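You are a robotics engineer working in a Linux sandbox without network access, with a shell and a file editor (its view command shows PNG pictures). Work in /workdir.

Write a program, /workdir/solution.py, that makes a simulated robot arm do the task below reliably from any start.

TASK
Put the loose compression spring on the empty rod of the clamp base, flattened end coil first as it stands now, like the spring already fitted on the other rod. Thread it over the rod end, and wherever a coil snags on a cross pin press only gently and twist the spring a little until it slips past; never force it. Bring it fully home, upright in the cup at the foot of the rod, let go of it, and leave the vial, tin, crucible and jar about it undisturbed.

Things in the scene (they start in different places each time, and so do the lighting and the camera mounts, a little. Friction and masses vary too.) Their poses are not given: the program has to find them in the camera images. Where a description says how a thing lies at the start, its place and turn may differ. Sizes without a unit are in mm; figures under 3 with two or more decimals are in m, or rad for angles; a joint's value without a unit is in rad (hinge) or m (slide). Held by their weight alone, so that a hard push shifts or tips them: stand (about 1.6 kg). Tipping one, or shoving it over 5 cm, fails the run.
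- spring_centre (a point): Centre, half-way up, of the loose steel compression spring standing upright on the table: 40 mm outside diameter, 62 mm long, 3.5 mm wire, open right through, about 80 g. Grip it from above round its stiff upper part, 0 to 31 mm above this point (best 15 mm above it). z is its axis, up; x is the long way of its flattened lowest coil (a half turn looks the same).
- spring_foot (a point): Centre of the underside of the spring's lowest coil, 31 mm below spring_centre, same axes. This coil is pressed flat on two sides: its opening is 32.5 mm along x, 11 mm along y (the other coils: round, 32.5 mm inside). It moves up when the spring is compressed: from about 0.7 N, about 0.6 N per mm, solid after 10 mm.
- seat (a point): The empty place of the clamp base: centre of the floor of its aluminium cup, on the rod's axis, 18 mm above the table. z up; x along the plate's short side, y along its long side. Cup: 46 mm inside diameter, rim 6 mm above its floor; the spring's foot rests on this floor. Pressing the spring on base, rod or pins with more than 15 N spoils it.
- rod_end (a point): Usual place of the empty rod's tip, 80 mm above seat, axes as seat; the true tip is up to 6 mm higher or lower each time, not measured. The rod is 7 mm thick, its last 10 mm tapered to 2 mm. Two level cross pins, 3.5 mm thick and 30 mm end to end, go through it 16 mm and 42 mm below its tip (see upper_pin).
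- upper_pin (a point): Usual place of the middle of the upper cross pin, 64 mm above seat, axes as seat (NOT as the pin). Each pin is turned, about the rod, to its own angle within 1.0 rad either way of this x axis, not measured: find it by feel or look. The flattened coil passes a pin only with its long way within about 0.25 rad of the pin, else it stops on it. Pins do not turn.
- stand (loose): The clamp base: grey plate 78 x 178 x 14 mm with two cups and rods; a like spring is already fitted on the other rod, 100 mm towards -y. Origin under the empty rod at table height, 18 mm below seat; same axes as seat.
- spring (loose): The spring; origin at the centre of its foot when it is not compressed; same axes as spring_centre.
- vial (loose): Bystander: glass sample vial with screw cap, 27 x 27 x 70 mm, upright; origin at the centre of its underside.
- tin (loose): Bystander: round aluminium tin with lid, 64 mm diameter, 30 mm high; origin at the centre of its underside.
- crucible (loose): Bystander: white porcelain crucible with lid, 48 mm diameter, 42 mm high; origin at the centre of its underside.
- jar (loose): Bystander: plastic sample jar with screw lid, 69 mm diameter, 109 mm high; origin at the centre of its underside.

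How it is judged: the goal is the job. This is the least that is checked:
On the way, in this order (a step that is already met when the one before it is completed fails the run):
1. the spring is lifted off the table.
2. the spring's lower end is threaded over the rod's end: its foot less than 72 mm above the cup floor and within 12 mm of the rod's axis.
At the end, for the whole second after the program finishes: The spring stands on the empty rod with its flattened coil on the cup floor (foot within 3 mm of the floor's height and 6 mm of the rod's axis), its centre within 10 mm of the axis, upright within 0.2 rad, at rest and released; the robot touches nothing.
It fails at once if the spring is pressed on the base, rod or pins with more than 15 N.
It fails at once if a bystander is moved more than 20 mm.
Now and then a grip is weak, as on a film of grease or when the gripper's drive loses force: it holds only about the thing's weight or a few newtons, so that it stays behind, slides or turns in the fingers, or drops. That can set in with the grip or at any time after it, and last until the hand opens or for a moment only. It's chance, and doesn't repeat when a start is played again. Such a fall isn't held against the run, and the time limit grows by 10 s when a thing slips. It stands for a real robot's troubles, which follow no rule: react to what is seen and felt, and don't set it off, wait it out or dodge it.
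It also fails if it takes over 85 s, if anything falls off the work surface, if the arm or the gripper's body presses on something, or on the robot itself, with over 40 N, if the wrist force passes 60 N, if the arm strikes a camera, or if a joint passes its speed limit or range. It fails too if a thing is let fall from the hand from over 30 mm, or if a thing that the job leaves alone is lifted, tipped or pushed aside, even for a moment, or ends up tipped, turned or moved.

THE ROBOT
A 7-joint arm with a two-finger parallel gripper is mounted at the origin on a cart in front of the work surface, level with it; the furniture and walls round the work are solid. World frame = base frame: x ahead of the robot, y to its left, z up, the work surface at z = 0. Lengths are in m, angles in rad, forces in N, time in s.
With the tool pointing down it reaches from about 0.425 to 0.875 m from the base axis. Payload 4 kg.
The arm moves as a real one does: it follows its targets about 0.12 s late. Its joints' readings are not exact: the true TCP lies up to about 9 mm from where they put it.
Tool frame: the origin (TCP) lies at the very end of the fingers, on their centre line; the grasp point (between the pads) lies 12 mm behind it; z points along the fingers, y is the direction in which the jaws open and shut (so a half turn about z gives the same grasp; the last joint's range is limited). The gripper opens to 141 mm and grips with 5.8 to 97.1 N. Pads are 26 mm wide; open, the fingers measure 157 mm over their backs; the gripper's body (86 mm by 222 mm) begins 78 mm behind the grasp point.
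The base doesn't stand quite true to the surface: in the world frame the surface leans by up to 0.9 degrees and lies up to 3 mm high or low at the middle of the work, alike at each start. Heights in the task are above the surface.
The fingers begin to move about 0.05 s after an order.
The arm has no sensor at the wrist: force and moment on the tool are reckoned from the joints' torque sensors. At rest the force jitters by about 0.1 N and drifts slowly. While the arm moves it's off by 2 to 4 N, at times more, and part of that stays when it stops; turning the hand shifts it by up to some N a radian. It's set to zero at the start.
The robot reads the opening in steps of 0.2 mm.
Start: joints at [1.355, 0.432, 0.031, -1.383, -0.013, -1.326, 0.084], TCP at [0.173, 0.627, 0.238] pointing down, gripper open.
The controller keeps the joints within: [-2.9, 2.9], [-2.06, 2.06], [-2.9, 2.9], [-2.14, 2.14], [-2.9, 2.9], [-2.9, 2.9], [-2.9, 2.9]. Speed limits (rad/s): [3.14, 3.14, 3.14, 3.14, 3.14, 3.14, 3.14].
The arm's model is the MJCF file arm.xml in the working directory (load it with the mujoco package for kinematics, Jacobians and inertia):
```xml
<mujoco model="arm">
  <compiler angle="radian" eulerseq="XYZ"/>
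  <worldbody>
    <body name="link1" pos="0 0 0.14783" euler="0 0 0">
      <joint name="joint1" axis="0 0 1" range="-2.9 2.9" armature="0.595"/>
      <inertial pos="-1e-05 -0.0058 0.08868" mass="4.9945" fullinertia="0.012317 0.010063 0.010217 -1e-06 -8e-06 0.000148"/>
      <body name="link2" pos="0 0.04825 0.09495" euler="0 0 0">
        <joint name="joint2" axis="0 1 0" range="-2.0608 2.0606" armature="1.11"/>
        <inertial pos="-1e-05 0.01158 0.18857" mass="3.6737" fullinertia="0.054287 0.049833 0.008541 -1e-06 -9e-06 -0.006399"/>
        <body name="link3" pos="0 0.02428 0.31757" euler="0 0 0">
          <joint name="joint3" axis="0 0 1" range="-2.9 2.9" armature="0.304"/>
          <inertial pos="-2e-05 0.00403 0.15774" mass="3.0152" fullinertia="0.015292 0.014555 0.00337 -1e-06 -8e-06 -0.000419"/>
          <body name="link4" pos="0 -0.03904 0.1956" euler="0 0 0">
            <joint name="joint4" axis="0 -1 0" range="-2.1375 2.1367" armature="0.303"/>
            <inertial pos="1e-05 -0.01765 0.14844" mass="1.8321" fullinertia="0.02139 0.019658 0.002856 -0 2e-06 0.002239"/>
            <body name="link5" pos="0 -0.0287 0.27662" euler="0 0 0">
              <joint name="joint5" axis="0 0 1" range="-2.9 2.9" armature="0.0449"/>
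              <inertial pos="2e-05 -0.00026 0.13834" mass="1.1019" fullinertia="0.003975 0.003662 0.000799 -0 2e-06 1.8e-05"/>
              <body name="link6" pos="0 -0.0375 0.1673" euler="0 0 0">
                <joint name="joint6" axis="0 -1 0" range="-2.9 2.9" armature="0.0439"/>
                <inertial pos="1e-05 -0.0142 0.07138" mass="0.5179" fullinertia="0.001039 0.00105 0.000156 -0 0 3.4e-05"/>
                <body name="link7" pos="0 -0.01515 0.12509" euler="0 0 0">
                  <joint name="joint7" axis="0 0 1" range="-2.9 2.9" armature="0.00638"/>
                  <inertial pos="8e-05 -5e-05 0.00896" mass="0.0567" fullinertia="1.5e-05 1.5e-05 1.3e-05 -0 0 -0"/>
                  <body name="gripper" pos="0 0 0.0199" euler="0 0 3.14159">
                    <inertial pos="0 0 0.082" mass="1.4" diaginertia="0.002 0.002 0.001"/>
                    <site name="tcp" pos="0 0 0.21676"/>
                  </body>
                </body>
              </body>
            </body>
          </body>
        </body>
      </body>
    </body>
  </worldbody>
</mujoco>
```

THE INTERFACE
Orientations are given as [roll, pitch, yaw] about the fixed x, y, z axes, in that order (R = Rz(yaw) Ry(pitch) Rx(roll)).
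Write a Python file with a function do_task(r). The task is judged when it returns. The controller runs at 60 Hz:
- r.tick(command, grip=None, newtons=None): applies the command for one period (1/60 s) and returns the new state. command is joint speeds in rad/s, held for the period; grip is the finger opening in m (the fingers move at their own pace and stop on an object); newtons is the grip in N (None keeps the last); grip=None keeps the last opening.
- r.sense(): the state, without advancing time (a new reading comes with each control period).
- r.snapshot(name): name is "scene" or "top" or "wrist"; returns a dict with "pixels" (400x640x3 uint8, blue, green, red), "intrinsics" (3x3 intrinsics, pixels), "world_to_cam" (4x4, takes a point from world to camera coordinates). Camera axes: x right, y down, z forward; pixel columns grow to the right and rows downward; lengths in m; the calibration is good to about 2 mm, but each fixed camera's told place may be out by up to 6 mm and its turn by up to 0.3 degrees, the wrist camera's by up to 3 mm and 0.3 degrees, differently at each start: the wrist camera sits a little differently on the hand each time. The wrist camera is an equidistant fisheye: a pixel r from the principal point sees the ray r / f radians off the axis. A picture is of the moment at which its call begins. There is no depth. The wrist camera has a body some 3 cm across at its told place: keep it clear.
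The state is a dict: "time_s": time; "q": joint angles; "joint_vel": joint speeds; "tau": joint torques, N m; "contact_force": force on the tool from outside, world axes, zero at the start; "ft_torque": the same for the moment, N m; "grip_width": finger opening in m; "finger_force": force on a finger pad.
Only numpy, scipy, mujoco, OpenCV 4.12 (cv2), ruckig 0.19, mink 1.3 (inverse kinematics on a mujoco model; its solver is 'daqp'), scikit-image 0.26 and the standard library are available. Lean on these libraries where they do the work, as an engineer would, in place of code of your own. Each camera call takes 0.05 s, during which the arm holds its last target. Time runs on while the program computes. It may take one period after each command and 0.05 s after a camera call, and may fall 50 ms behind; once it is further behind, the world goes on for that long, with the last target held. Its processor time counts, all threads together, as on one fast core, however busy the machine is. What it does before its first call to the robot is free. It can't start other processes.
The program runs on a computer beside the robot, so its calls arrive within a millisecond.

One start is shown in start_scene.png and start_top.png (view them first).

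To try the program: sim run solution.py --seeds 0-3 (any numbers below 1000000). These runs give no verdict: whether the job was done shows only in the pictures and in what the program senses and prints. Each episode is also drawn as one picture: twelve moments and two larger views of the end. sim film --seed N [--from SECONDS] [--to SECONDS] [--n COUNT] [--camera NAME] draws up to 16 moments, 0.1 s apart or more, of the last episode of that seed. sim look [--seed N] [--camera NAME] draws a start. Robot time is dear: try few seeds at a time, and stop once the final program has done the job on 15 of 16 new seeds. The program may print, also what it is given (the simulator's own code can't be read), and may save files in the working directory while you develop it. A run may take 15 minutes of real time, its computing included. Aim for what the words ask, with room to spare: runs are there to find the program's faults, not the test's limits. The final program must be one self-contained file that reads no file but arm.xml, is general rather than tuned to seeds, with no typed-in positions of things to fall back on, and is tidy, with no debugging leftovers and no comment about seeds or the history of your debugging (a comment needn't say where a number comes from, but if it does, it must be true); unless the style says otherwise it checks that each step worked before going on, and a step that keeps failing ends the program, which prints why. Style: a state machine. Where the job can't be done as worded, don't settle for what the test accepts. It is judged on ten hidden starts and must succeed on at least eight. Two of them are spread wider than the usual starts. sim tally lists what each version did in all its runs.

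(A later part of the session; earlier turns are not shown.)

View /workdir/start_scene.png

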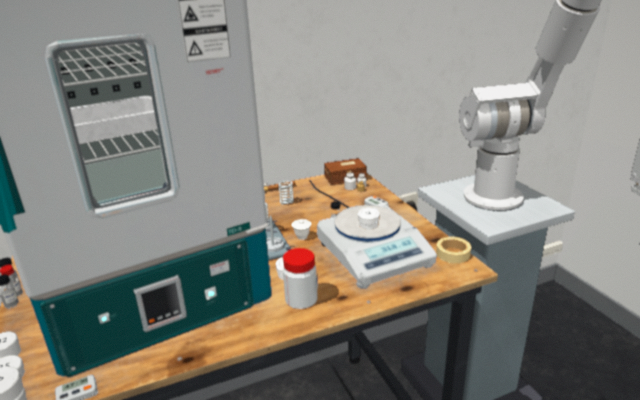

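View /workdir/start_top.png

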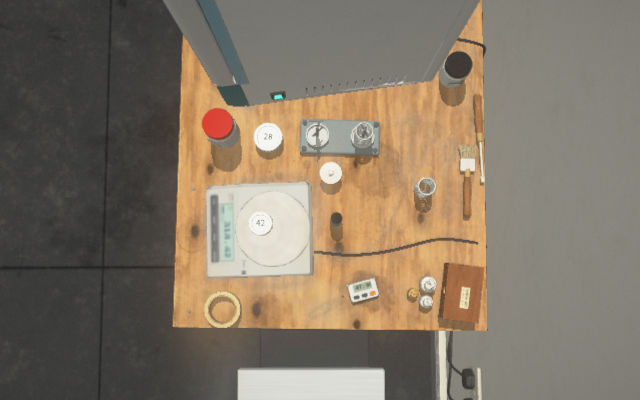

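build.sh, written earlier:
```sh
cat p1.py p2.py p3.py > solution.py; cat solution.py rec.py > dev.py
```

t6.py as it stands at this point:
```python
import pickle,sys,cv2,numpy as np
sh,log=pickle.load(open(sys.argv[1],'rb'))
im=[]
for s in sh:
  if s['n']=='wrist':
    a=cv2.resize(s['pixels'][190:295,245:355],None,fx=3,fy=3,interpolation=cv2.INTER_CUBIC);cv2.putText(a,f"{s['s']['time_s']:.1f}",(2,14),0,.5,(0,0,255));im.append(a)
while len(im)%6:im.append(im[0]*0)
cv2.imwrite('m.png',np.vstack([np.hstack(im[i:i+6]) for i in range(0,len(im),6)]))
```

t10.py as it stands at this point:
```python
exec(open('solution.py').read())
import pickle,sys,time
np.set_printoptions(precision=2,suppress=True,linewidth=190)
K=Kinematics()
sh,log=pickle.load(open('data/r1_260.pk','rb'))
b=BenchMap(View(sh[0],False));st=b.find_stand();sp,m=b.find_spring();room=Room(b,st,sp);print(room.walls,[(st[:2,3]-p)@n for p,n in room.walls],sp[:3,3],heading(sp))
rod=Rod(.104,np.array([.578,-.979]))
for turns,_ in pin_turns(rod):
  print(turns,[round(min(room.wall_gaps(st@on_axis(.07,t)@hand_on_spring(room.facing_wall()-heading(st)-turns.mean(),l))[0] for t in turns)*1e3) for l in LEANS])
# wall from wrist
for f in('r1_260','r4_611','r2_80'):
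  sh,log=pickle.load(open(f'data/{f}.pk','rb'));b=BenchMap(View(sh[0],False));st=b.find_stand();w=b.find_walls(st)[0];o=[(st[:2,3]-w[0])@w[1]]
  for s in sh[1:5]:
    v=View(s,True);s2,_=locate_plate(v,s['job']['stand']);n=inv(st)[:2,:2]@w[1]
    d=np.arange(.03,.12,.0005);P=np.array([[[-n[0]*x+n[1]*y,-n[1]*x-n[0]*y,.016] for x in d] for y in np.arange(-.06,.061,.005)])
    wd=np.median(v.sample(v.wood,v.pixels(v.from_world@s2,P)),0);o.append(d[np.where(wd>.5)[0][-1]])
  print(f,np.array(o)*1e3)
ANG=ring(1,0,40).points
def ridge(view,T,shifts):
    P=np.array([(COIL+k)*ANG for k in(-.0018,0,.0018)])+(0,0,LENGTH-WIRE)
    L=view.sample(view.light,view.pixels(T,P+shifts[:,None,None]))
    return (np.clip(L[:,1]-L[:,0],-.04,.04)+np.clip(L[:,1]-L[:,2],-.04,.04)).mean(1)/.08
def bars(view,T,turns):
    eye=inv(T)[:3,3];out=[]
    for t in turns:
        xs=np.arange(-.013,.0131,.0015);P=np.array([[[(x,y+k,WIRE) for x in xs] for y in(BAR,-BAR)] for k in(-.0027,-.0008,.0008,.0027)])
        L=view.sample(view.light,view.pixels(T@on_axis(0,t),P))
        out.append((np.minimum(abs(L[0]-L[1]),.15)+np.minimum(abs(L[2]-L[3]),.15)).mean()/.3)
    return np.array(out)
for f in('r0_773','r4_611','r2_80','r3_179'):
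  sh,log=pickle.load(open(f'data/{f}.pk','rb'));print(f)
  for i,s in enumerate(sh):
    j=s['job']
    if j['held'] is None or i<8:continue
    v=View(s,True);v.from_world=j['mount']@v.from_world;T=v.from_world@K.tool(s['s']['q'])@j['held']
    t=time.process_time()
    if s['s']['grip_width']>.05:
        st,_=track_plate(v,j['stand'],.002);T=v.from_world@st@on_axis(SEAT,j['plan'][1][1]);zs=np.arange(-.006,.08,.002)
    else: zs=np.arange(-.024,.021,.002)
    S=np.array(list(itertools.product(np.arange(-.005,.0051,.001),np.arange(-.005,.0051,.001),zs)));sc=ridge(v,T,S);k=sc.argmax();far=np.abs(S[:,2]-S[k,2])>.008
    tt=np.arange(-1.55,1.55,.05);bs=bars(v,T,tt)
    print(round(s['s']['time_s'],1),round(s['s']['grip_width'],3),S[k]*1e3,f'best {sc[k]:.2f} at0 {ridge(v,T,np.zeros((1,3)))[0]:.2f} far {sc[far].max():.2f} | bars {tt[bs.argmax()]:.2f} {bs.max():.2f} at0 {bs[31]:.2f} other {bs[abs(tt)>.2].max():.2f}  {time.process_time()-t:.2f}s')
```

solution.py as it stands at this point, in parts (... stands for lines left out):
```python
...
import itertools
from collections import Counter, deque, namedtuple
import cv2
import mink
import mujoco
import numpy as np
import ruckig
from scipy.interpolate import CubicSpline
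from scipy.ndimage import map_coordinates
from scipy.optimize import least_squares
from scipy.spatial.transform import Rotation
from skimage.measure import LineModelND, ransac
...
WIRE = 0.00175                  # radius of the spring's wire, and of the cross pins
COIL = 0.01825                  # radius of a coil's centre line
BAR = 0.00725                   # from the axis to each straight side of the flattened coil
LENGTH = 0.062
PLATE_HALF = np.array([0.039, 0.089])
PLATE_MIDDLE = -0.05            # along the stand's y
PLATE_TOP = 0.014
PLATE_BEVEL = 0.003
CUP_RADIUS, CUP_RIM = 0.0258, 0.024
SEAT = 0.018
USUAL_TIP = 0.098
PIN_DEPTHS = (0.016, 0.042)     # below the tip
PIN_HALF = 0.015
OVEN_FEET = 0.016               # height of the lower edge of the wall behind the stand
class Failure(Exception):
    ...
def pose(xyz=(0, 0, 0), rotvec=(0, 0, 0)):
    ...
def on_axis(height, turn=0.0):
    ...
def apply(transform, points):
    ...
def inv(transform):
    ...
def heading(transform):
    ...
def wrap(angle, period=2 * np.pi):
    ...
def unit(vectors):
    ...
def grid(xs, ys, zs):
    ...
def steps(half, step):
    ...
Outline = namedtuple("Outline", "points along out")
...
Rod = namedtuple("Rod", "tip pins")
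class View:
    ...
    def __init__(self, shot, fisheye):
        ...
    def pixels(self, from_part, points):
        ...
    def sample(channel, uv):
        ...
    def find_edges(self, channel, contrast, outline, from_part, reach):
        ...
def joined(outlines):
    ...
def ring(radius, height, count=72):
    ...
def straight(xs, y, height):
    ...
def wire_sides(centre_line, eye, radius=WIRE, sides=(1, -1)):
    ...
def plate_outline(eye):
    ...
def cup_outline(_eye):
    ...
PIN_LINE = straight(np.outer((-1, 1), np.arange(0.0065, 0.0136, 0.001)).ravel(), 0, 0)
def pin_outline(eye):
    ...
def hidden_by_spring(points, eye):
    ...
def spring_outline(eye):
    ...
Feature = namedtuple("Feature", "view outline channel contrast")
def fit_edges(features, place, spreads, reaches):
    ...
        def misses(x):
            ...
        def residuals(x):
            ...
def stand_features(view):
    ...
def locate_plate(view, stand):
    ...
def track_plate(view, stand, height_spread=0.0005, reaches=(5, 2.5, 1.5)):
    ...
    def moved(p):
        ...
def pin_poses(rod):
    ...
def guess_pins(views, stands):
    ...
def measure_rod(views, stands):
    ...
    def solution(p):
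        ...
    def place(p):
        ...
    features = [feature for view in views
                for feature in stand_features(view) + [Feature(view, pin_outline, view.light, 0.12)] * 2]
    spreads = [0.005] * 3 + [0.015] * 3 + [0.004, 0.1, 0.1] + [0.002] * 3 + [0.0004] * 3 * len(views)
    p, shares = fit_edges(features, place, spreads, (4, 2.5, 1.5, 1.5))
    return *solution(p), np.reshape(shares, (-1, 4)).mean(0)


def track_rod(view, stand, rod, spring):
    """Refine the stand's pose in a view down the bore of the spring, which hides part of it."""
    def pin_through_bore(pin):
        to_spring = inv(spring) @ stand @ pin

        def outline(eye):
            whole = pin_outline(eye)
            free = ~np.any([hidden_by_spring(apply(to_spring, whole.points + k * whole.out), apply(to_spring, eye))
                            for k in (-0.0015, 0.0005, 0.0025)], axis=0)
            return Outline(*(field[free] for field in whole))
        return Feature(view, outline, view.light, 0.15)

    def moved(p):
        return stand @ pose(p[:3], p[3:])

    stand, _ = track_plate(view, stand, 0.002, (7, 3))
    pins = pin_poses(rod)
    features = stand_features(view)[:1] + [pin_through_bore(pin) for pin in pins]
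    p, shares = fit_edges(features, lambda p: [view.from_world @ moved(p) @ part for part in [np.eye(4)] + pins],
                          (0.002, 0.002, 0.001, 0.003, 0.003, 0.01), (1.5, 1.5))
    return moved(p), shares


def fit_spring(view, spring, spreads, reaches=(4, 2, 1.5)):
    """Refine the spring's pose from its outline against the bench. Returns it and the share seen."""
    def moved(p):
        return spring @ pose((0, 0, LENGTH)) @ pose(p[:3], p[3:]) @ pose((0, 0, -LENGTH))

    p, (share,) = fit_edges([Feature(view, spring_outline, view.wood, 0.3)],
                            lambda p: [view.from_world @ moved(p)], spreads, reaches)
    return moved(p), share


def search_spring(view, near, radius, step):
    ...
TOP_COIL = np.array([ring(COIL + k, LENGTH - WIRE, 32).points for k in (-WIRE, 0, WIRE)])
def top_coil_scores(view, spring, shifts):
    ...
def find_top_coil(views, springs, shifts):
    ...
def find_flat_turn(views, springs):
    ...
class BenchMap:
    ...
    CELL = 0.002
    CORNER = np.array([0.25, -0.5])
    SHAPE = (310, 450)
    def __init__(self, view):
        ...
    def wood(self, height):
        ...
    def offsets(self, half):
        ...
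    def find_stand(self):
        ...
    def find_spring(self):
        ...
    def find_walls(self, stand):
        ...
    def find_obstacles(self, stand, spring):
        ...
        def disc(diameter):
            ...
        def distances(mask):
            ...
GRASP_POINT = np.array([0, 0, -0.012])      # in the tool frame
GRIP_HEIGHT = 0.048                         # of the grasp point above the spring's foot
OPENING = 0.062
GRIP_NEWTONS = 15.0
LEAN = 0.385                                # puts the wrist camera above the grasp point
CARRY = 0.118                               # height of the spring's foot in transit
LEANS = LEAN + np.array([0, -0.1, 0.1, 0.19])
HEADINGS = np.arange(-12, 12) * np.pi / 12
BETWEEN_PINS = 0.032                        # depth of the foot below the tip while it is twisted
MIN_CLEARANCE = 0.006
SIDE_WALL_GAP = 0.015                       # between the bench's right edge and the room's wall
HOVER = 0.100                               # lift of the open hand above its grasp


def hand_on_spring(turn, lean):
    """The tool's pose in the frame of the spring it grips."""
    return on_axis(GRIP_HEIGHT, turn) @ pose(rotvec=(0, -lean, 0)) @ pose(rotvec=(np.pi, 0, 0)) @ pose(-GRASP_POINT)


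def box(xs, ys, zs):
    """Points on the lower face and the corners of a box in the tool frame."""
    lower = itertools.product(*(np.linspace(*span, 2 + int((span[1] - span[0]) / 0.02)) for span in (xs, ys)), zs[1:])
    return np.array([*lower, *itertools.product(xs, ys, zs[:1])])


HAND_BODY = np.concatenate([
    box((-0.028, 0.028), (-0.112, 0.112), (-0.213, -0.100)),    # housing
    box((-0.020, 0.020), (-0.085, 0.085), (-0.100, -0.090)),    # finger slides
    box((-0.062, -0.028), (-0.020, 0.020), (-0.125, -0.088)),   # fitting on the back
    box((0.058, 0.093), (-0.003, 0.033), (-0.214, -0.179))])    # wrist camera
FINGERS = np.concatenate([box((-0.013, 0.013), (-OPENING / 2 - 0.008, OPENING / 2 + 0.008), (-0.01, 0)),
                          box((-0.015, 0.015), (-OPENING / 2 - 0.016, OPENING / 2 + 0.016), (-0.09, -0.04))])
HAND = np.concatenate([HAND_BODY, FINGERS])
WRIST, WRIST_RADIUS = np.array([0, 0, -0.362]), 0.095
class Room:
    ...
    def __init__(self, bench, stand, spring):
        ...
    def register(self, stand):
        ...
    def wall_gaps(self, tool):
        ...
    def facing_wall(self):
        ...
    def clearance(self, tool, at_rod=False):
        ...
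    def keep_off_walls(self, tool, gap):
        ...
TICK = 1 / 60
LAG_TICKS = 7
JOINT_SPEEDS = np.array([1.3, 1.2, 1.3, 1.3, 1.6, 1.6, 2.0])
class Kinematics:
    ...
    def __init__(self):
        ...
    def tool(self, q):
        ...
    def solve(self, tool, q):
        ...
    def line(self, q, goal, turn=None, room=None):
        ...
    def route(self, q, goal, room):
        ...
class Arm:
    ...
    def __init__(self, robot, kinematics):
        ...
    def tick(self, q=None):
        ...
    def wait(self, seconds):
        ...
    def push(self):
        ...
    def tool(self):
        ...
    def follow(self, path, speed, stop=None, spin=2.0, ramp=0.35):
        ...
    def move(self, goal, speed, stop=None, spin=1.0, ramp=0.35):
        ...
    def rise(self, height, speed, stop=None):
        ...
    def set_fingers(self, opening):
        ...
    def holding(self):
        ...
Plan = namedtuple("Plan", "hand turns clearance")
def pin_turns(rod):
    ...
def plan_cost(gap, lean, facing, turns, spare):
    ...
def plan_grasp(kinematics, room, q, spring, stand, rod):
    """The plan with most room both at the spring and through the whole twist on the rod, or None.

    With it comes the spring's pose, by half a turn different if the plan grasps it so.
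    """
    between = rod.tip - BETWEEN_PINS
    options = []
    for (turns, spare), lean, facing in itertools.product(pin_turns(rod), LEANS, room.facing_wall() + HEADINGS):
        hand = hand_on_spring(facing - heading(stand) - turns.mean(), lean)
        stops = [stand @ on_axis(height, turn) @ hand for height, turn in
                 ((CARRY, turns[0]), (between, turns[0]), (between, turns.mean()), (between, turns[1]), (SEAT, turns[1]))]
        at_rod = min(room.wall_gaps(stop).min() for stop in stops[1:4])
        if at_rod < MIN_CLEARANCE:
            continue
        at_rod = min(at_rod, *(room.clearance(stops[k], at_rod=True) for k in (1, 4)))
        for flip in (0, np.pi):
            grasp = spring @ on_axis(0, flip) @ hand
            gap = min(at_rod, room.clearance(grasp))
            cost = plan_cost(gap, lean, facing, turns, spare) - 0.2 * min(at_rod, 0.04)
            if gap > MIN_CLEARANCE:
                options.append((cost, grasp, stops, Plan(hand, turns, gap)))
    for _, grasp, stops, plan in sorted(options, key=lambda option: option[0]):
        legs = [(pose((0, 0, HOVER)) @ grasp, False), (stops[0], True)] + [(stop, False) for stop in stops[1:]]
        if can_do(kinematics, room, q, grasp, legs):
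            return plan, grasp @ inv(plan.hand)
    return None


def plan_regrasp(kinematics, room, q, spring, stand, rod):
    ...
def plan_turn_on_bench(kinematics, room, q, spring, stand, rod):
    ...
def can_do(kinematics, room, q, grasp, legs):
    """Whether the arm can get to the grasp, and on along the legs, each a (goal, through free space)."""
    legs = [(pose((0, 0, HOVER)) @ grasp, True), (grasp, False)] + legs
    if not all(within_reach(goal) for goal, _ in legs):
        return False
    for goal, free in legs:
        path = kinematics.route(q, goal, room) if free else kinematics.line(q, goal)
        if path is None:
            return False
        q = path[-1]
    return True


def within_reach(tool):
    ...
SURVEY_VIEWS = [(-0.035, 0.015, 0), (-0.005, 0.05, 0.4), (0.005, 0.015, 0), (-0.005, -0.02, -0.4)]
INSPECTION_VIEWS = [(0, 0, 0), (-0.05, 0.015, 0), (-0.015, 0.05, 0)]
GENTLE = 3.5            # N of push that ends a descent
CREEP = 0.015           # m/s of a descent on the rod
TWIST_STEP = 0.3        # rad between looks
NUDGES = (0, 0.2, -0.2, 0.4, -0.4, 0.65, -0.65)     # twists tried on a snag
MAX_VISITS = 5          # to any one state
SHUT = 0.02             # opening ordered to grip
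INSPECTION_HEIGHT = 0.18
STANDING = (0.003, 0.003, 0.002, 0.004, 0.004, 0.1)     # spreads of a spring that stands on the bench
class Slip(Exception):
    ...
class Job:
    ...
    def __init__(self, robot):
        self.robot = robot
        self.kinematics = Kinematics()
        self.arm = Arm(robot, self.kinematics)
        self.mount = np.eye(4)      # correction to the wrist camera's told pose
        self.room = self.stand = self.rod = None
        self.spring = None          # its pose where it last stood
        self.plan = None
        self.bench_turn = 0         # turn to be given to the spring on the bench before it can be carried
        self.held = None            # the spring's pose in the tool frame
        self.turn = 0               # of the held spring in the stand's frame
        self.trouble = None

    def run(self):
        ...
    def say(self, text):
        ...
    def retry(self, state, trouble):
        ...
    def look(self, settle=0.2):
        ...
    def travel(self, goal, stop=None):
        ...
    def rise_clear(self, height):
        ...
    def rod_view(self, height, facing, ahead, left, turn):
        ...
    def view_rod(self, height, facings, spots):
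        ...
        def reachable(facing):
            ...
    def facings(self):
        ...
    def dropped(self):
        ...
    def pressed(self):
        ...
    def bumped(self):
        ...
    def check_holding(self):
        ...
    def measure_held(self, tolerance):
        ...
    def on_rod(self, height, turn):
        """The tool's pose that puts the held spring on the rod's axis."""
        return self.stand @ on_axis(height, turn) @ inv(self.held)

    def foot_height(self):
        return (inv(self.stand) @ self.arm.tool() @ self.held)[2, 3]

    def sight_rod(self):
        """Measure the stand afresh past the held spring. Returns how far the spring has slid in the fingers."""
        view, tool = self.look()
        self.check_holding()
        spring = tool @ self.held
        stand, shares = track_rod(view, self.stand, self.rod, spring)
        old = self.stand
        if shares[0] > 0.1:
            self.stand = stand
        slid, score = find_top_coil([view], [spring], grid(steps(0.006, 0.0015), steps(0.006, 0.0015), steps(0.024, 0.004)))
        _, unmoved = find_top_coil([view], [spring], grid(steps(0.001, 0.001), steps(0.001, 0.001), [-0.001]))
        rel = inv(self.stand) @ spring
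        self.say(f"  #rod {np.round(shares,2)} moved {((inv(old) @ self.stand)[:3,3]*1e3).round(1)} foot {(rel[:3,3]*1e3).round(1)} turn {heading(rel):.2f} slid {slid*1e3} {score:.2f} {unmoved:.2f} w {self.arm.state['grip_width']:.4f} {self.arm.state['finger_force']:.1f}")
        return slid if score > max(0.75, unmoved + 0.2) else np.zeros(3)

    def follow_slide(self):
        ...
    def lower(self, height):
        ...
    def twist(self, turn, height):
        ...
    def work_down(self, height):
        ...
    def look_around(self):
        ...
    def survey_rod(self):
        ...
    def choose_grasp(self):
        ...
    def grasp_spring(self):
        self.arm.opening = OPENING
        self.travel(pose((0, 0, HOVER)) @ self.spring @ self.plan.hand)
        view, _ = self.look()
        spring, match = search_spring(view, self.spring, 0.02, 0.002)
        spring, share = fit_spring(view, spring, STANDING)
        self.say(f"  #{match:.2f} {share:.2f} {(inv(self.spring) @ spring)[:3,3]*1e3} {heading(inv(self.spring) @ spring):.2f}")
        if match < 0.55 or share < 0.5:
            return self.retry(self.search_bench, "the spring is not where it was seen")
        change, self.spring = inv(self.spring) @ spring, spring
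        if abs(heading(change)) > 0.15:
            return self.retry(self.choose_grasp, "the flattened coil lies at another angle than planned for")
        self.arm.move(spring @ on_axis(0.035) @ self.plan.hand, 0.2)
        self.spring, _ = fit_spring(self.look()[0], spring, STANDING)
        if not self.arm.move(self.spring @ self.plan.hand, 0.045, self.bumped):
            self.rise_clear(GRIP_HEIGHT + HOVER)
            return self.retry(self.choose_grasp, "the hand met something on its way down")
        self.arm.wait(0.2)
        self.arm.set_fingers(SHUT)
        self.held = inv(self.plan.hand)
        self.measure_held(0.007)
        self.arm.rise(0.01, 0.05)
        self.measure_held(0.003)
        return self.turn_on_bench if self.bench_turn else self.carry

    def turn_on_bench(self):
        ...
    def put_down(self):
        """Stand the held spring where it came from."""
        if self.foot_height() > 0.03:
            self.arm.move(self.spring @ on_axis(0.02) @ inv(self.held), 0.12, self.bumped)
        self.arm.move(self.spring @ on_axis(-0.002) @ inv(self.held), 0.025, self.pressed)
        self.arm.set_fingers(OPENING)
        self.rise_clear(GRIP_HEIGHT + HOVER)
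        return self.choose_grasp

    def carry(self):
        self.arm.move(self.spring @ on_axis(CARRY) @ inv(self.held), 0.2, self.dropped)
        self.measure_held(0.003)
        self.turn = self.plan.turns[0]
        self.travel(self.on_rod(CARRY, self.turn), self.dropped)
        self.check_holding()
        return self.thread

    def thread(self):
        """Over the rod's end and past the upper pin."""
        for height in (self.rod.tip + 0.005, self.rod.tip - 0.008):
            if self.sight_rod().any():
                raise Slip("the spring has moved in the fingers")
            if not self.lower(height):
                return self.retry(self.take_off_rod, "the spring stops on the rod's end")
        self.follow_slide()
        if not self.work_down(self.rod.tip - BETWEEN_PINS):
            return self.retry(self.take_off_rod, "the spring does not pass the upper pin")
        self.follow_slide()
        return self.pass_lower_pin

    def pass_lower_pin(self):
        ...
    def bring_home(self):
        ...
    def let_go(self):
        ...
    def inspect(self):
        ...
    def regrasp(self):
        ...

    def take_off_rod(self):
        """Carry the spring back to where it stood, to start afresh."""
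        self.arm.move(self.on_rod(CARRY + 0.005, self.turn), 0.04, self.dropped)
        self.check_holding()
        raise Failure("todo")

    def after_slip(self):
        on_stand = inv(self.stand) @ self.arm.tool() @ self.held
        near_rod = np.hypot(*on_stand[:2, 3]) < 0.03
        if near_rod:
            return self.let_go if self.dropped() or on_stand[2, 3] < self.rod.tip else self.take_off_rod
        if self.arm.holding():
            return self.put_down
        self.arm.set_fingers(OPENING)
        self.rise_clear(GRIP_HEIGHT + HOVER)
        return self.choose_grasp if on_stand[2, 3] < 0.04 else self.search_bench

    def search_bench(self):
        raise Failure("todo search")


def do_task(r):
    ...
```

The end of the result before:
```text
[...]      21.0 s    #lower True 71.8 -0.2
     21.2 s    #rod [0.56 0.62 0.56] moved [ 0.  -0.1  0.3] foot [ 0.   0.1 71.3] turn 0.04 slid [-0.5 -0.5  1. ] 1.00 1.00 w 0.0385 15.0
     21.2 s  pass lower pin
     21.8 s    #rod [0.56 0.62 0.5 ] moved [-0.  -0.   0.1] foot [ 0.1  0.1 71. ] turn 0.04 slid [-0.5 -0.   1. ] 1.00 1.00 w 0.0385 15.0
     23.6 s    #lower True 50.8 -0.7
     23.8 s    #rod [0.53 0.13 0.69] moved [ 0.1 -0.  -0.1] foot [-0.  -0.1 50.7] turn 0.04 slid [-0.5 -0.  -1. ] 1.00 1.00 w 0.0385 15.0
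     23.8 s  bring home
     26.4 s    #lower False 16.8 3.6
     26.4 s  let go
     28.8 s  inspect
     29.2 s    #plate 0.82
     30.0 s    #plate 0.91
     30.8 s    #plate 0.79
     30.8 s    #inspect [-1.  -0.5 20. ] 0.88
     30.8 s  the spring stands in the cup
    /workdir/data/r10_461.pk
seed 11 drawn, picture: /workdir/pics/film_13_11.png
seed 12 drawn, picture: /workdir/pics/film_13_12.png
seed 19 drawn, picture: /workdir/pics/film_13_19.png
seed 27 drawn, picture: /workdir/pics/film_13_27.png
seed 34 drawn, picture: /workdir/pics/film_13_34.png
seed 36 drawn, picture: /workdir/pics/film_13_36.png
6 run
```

```bash
cd /workdir; cat > t6.py <<'E'
import pickle,sys,cv2,numpy as np
im=[]
for a in sys.argv[1:]:
 f,t0,t1=(a.split(':')+['0','99'])[:3]
 sh,log=pickle.load(open('data/'+f+'.pk','rb'))
 for s in sh:
  if s['n']=='wrist' and float(t0)<=s['s']['time_s']<=float(t1):
    a=cv2.resize(s['pixels'][150:300,200:420],None,fx=2.2,fy=2.2,interpolation=cv2.INTER_CUBIC);cv2.putText(a,f"{s['s']['time_s']:.1f}",(2,14),0,.5,(0,0,255));im.append(a)
while len(im)%4:im.append(im[0]*0)
cv2.imwrite('m.png',np.vstack([np.hstack(im[i:i+4]) for i in range(0,len(im),4)]))
E
python t6.py r5_557:8:9 r8_355:8:40
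```

View /workdir/m.png

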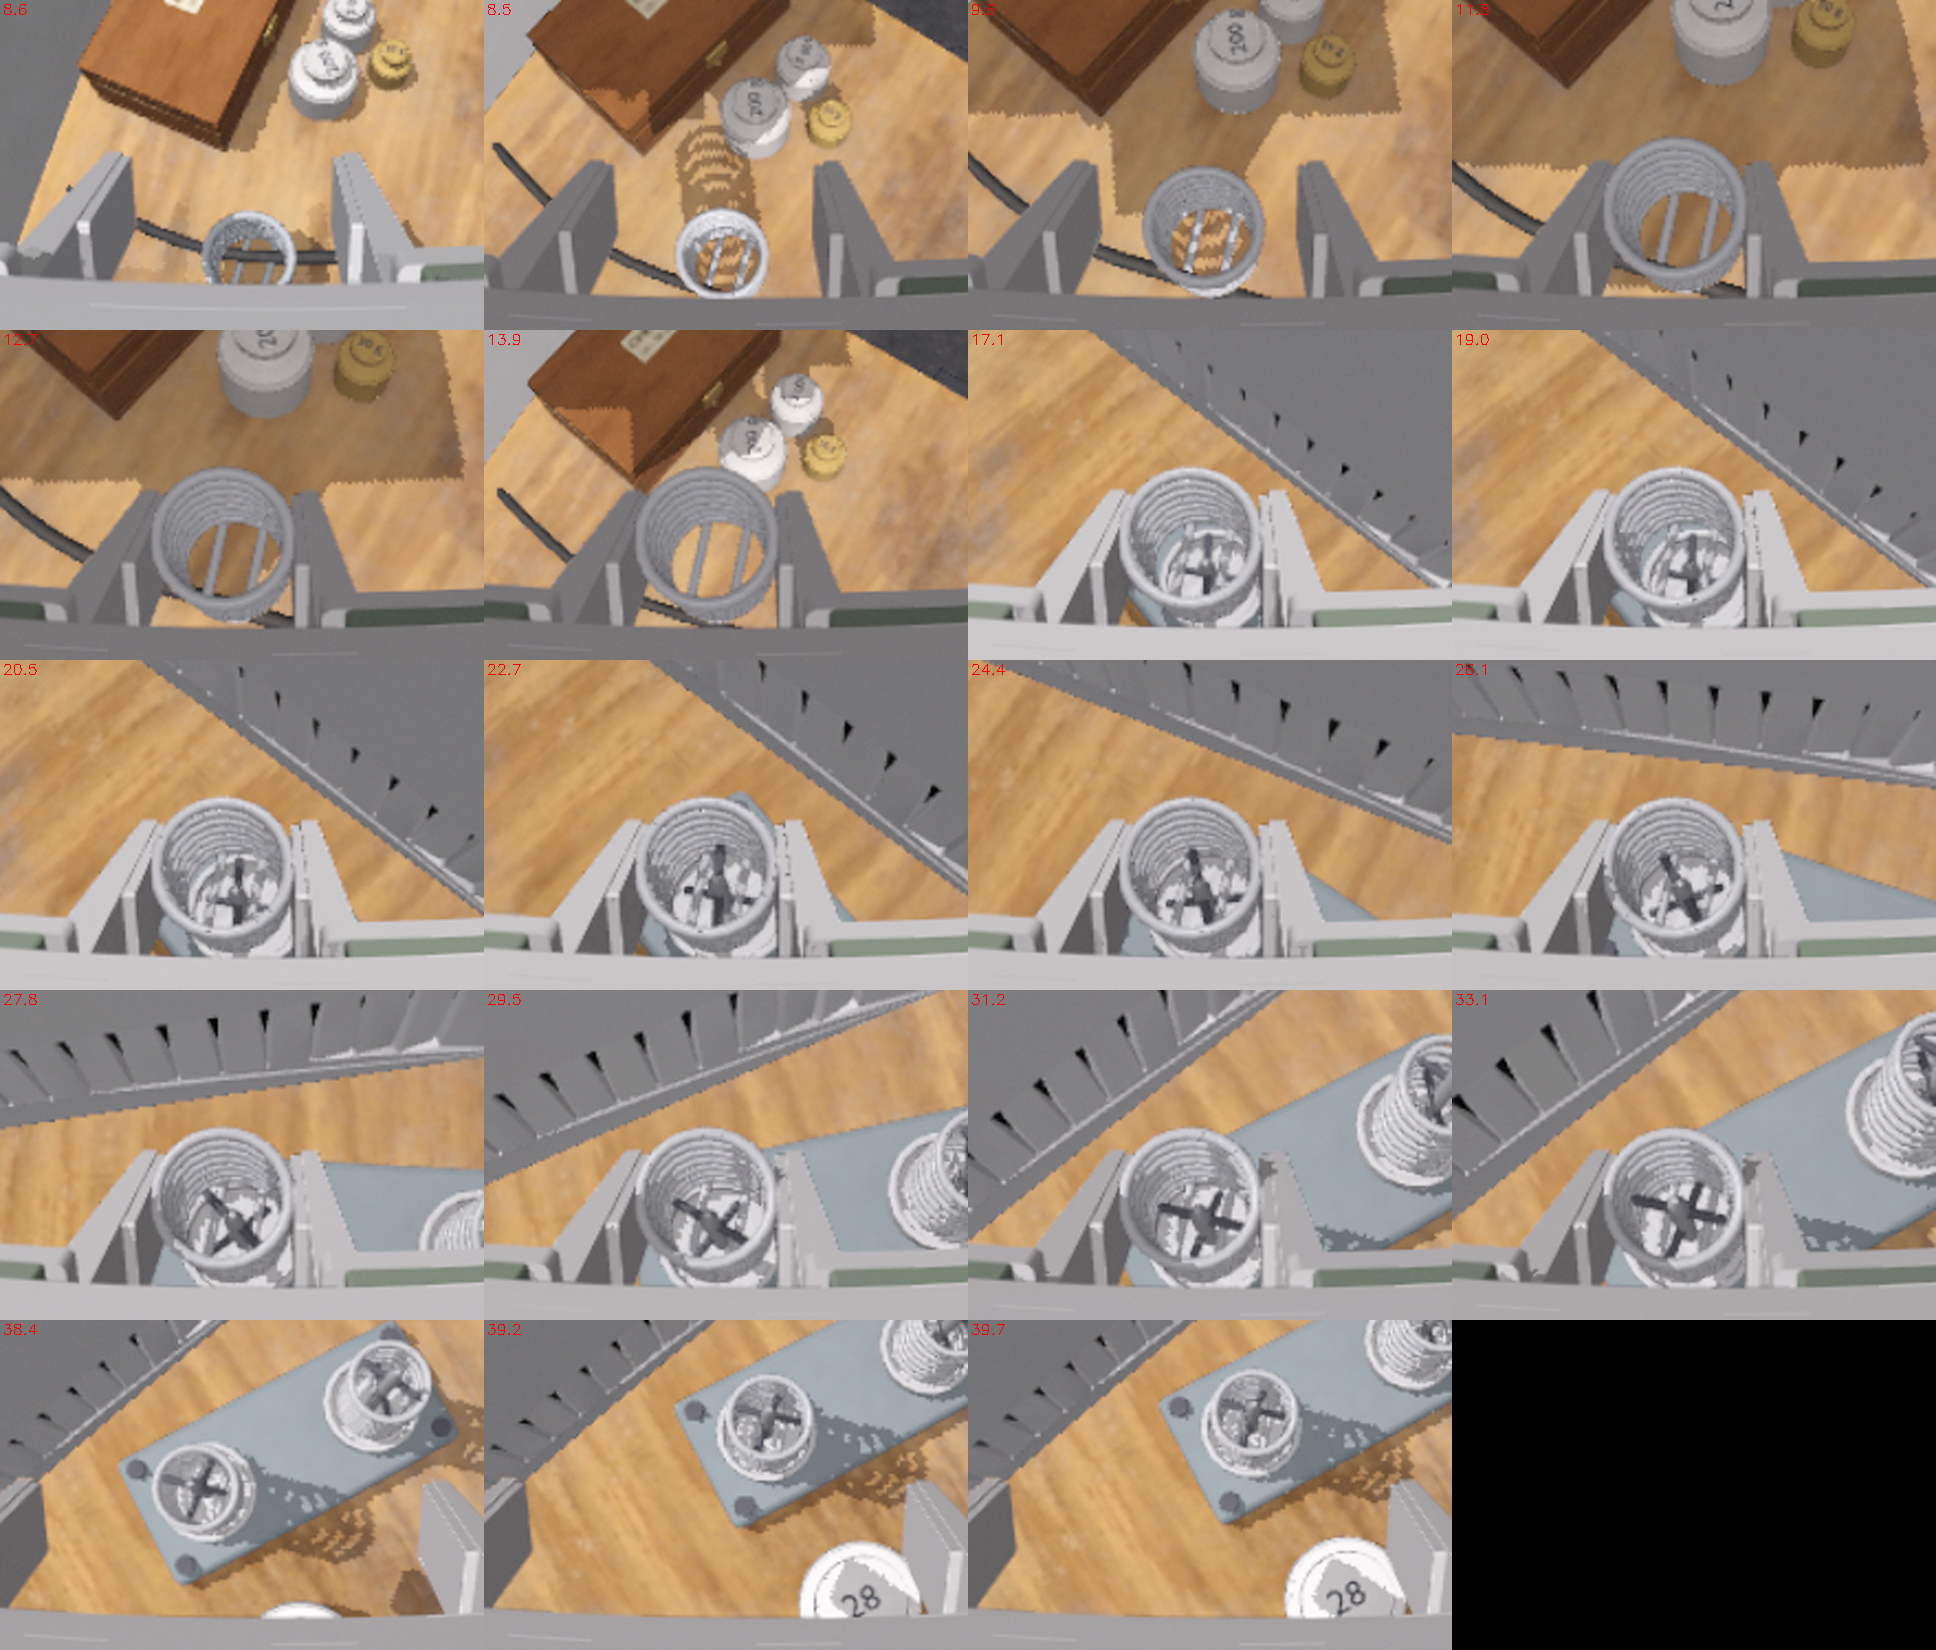

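```bash
cd /workdir; python - <<'E'
s=open('p1.py').read()
a=s.index("def track_rod");b=s.index("def fit_spring")
s=s[:a]+'''def hidden_by_hand(points, eye):
    """Whether the sight lines to points in the tool frame meet the hand, with its fingers on the spring."""
    rays = points - eye
    hidden = np.zeros(len(points), bool)
    for zs, half_x, ys in (((-0.1,), 0.029, (0, 0.12)), ((-0.088,), 0.021, (0.016, 0.08)),
                           ((-0.08, -0.07, -0.06), 0.017, (0.016, 0.04)), (np.linspace(-0.05, 0.002, 7), 0.016, (0.016, 0.031))):
        for z in zs:
            x, y = np.abs(eye[:2] + rays[:, :2] * ((z - eye[2]) / rays[:, 2:])).T
            hidden |= (x < half_x) & (y >= ys[0]) & (y < ys[1])
    return hidden


def track_rod(view, stand, rod, tool, held, after_travel):
    """Refine the stand's pose in a view past the hand and down the bore of the held spring."""
    def unhidden(outline_of, part):
        to_tool = inv(tool) @ stand @ part
        blockers = (hidden_by_hand, to_tool), (hidden_by_spring, inv(held) @ to_tool)

        def outline(eye):
            whole = outline_of(eye)
            free = ~np.any([hidden(apply(frame, whole.points + k * whole.out), apply(frame, eye))
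                            for hidden, frame in blockers for k in (-0.0015, 0.0005, 0.0025)], axis=0)
            return Outline(*(field[free] for field in whole))
        return outline

    def moved(p):
        return stand @ pose(p[:3], p[3:])

    parts = [np.eye(4)] + pin_poses(rod)
    if after_travel:
        plate = Feature(view, unhidden(plate_outline, parts[0]), view.wood, 0.35)
        stand = moved(fit_edges([plate], lambda p: [view.from_world @ moved(p)],
                                (0.004, 0.004, 0.001, 1e-4, 1e-4, 0.01), (8, 4))[0])
    features = [Feature(view, unhidden(plate_outline, parts[0]), view.wood, 0.35)]
    features += [Feature(view, unhidden(pin_outline, pin), view.light, 0.15) for pin in parts[1:]]
    p, shares = fit_edges(features, lambda p: [view.from_world @ moved(p) @ part for part in parts],
                          (0.001, 0.001, 0.0004, 0.002, 0.002, 0.004), (3, 1.5, 1.5))
    return moved(p), shares


'''+s[b:]
open('p1.py','w').write(s)
s=open('p2.py').read()
s=s.replace('''def box(xs''','''def drawn_back(tool):
    """The pose a little behind, from which a hand that leans far back can see what is under the fingers."""
    lean = np.arccos(-tool[2, 2])
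    return tool @ pose(-0.16 * max(lean - LEAN, 0) * np.array([np.cos(lean), 0, np.sin(lean)]))


def box(xs''',1)
s=s.replace("legs = [(pose((0, 0, HOVER)) @ grasp, True), (grasp, False)] + legs","legs = [(pose((0, 0, HOVER)) @ drawn_back(grasp), True), (grasp, False)] + legs")
s=s.replace("(stops[0], True)] +","(drawn_back(stops[0]), True)] +")
open('p2.py','w').write(s)
s=open('p3.py').read()
s=s.replace("def sight_rod(self):","def sight_rod(self, after_travel=False):").replace("track_rod(view, self.stand, self.rod, spring)","track_rod(view, self.stand, self.rod, tool, self.held, after_travel)").replace("if shares[0] > 0.1:","if max(shares) > 0.5:")
s=s.replace("self.travel(pose((0, 0, HOVER)) @ self.spring @ self.plan.hand)","self.travel(pose((0, 0, HOVER)) @ drawn_back(self.spring @ self.plan.hand))")
s=s.replace("self.travel(self.on_rod(CARRY, self.turn), self.dropped)","self.travel(drawn_back(self.on_rod(CARRY, self.turn)), self.dropped)")
s=s.replace('''        for height in (self.rod.tip + 0.005, self.rod.tip - 0.008):
            if self.sight_rod().any():
                raise Slip("the spring has moved in the fingers")
            if not self.lower(height):
                return self.retry(self.take_off_rod, "the spring stops on the rod's end")
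''','''        if self.sight_rod(after_travel=True).any():
            raise Slip("the spring has moved in the fingers")
        self.arm.move(self.on_rod(self.rod.tip + 0.005, self.turn), 0.03, self.dropped)
        self.follow_slide()
        if not self.lower(self.rod.tip - 0.008):
            return self.retry(self.take_off_rod, "the spring stops on the rod's end")
''')
a=s.index('        raise Failure("todo")');b=s.index("    def after_slip")
s=s[:a]+'''        for turn in sorted(HEADINGS, key=abs):
            spring = self.spring @ on_axis(0, turn)
            above, down = (spring @ on_axis(height) @ inv(self.held) for height in (CARRY, 0))
            path = self.kinematics.route(self.arm.q, above, self.room)
            if (path is not None and self.kinematics.line(path[-1], down) is not None
                    and self.room.clearance(down) > MIN_CLEARANCE):
                self.spring = spring
                self.travel(above, self.dropped)
                self.measure_held(np.inf)
                return self.put_down
        raise Failure("there is no way to put the spring back")

'''+s[b:]
s=s.replace('''        raise Failure("todo search")
''','''        """Get out of the top camera's way, and find the spring again."""
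        self.arm.opening = OPENING
        self.rise_clear(INSPECTION_HEIGHT)
        self.travel(self.aside)
        bench = BenchMap(View(self.robot.snapshot("top"), fisheye=False))
        spring, match = bench.find_spring()
        self.say(f"  #{match:.2f}")
        if match < 0.55:
            raise Failure("the spring does not stand anywhere on the bench")
        self.room = Room(bench, bench.find_stand(), spring)
        self.room.register(self.stand)
        self.spring = inv(self.room.to_seen) @ spring
        return self.choose_grasp
''')
s=s.replace("        self.mount = np.eye(4) ","        self.aside = self.arm.tool()\n        self.mount = np.eye(4) ")
s=s.replace("on_axis(0.02) @ inv(self.held), 0.12","on_axis(0.03) @ inv(self.held), 0.12").replace("if self.foot_height() > 0.03:","if self.foot_height() > 0.035:")
open('p3.py','w').write(s)
E
sh build.sh; cat > t11.py <<'E'
exec(open('solution.py').read())
import pickle,sys
np.set_printoptions(precision=1,suppress=True,linewidth=190);K=Kinematics();ims=[]
for f in sys.argv[1:]:
  sh,log=pickle.load(open(f'data/{f}.pk','rb'));print(f);first=True
  for i,s in enumerate(sh):
    j=s['job']
    if j['held'] is None or s['s']['grip_width']>.05:continue
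    tool=K.tool(s['s']['q'])
    if np.hypot(*(inv(j['stand'])@tool@j['held'])[:2,3])>.06:continue
    v=View(s,True);v.from_world=j['mount']@v.from_world
    if first:st=j['stand']
    old=st;st,shs=track_rod(v,st,Rod(*j['rod']),tool,j['held'],first)
    print(round(s['s']['time_s'],1),(np.array(shs)*100).round(),(inv(old)@st)[:3,3]*1e3,'vs run',(inv(sh[i+1]['job']['stand'])@st@on_axis(.06))[:3,3]*1e3)
    if first:
        u,w=np.meshgrid(np.arange(150,470),np.arange(170,300));d=(np.dstack([u,w])-v.centre)/v.focal;t=np.linalg.norm(d,axis=2,keepdims=True);P=np.dstack([d/t*np.sin(t),np.cos(t)]).reshape(-1,3)*.3
        C=inv(tool)@inv(v.from_world);m=hidden_by_hand(apply(C,P),C[:3,3]).reshape(u.shape);im=s['pixels'][170:300,150:470].copy();im[m,2]=255;ims.append(cv2.resize(im,None,fx=3,fy=3))
    first=False
cv2.imwrite('m.png',np.vstack(ims))
E
OMP_NUM_THREADS=1 python t11.py r8_355 r3_179 r4_611 r10_461
```

View /workdir/m.png

```text
r8_355
17.1 [  0. 100. 100.] [0.9 0.5 0. ] vs run [ 0.9  0.5 60. ]
19.0 [  0. 100. 100.] [ 0.1 -0.   0. ] vs run [ 1.   0.5 60. ]
20.5 [  0. 100. 100.] [ 0.2  0.1 -0. ] vs run [ 1.2  0.6 60. ]
22.7 [ 18. 100. 100.] [ 0.6 -0.1  0.1] vs run [-0.1  0.1 59.1]
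24.4 [  0. 100.  88.] [-0.2  0.3 -0. ] vs run [-0.3  0.4 59.1]
26.1 [100. 100. 100.] [0.3 0.4 0. ] vs run [ 0.4 -0.1 58.6]
27.8 [ 82. 100. 100.] [-0.6 -0.4 -0. ] vs run [ 0.9  3.7 57.8]
29.5 [ 70. 100. 100.] [-0.7 -1.4 -0.5] vs run [-0.1  0.2 61.3]
31.2 [ 79. 100.  89.] [ 0.1 -1.3 -0.2] vs run [-0.2 -0.  60.7]
33.1 [ 81. 100.  92.] [ 0.2 -0.  -0.1] vs run [-0.3 -0.1 60.8]
r3_179
16.0 [100. 100. 100.] [1.5 4.2 0.1] vs run [-0.2  0.  59.8]
17.4 [100. 100.  80.] [ 0.2 -0.1 -0. ] vs run [-0.   0.  59.4]
18.8 [100.  97.  73.] [ 0.  -0.  -0.1] vs run [-0.1  0.1 59.4]
21.0 [100. 100.  93.] [ 0.3 -0.1 -0. ] vs run [ 0.   0.1 60. ]
22.5 [100. 100. 100.] [ 0.1  0.2 -0.1] vs run [-0.   0.1 60. ]
23.9 [100. 100. 100.] [0.2 0.3 0.1] vs run [-0.   0.1 59. ]
25.4 [100.  71.  92.] [0.1 0.2 0.1] vs run [-0.   0.1 58.9]
26.9 [100. 100.  62.] [-0.   0.3 -0.1] vs run [ 0.2  0.5 57.9]
28.4 [100.  76. 100.] [-0.1 -0.2 -0.1] vs run [ 0.1  0.1 59.5]
30.5 [100.  72. 100.] [ 0.3  0.  -0.1] vs run [ 0.  -0.  60.7]
33.4 [100. 100.  95.] [ 0.4 -0.2  0. ] vs run [ 0.  -0.1 60.7]
r4_611
15.7 [ 80. 100.  93.] [-0.3 -0.2 -0.1] vs run [-0.1 -0.  60.5]
17.2 [ 76. 100.  93.] [ 0.2 -0.3 -0. ] vs run [-0.1 -0.  60.5]
18.6 [ 78. 100.  80.] [ 0.2 -0.3 -0.1] vs run [ 0.  -0.  60.3]
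20.8 [ 77. 100.  75.] [ 0.3 -0.1 -0. ] vs run [-0.1  0.  60.6]
22.4 [ 81. 100.  80.] [-0.   0.8 -0. ] vs run [ 0.  -0.1 59.9]
24.0 [100. 100. 100.] [0.3 0.7 0. ] vs run [ 0.1  0.1 59.1]
25.6 [100.  91. 100.] [ 0.2 -0.3  0.1] vs run [ 0.1  0.1 58.8]
27.6 [100. 100. 100.] [ 0.4 -0.1  0.1] vs run [ 0.1  0.1 59. ]
30.3 [ 91. 100. 100.] [ 0.5 -0.1  0.1] vs run [ 0.2  0.1 59. ]
r10_461
16.2 [88. 74. 59.] [-0.4  0.3 -0.2] vs run [-0.2  0.  60.6]
17.5 [85. 74. 36.] [ 0.1 -0.1 -0. ] vs run [-0.2  0.2 60.7]
19.0 [84. 80. 36.] [0.1 0.1 0.1] vs run [-0.1  0.1 60.7]
21.2 [82. 52. 56.] [0.  0.1 0.2] vs run [-0.   0.3 60.6]
21.8 [82. 15. 59.] [-0.   0.1  0.2] vs run [-0.   0.5 60.7]
23.8 [81. 20. 94.] [ 0.1 -0.3 -0.1] vs run [ 0.   0.1 60.6]
```

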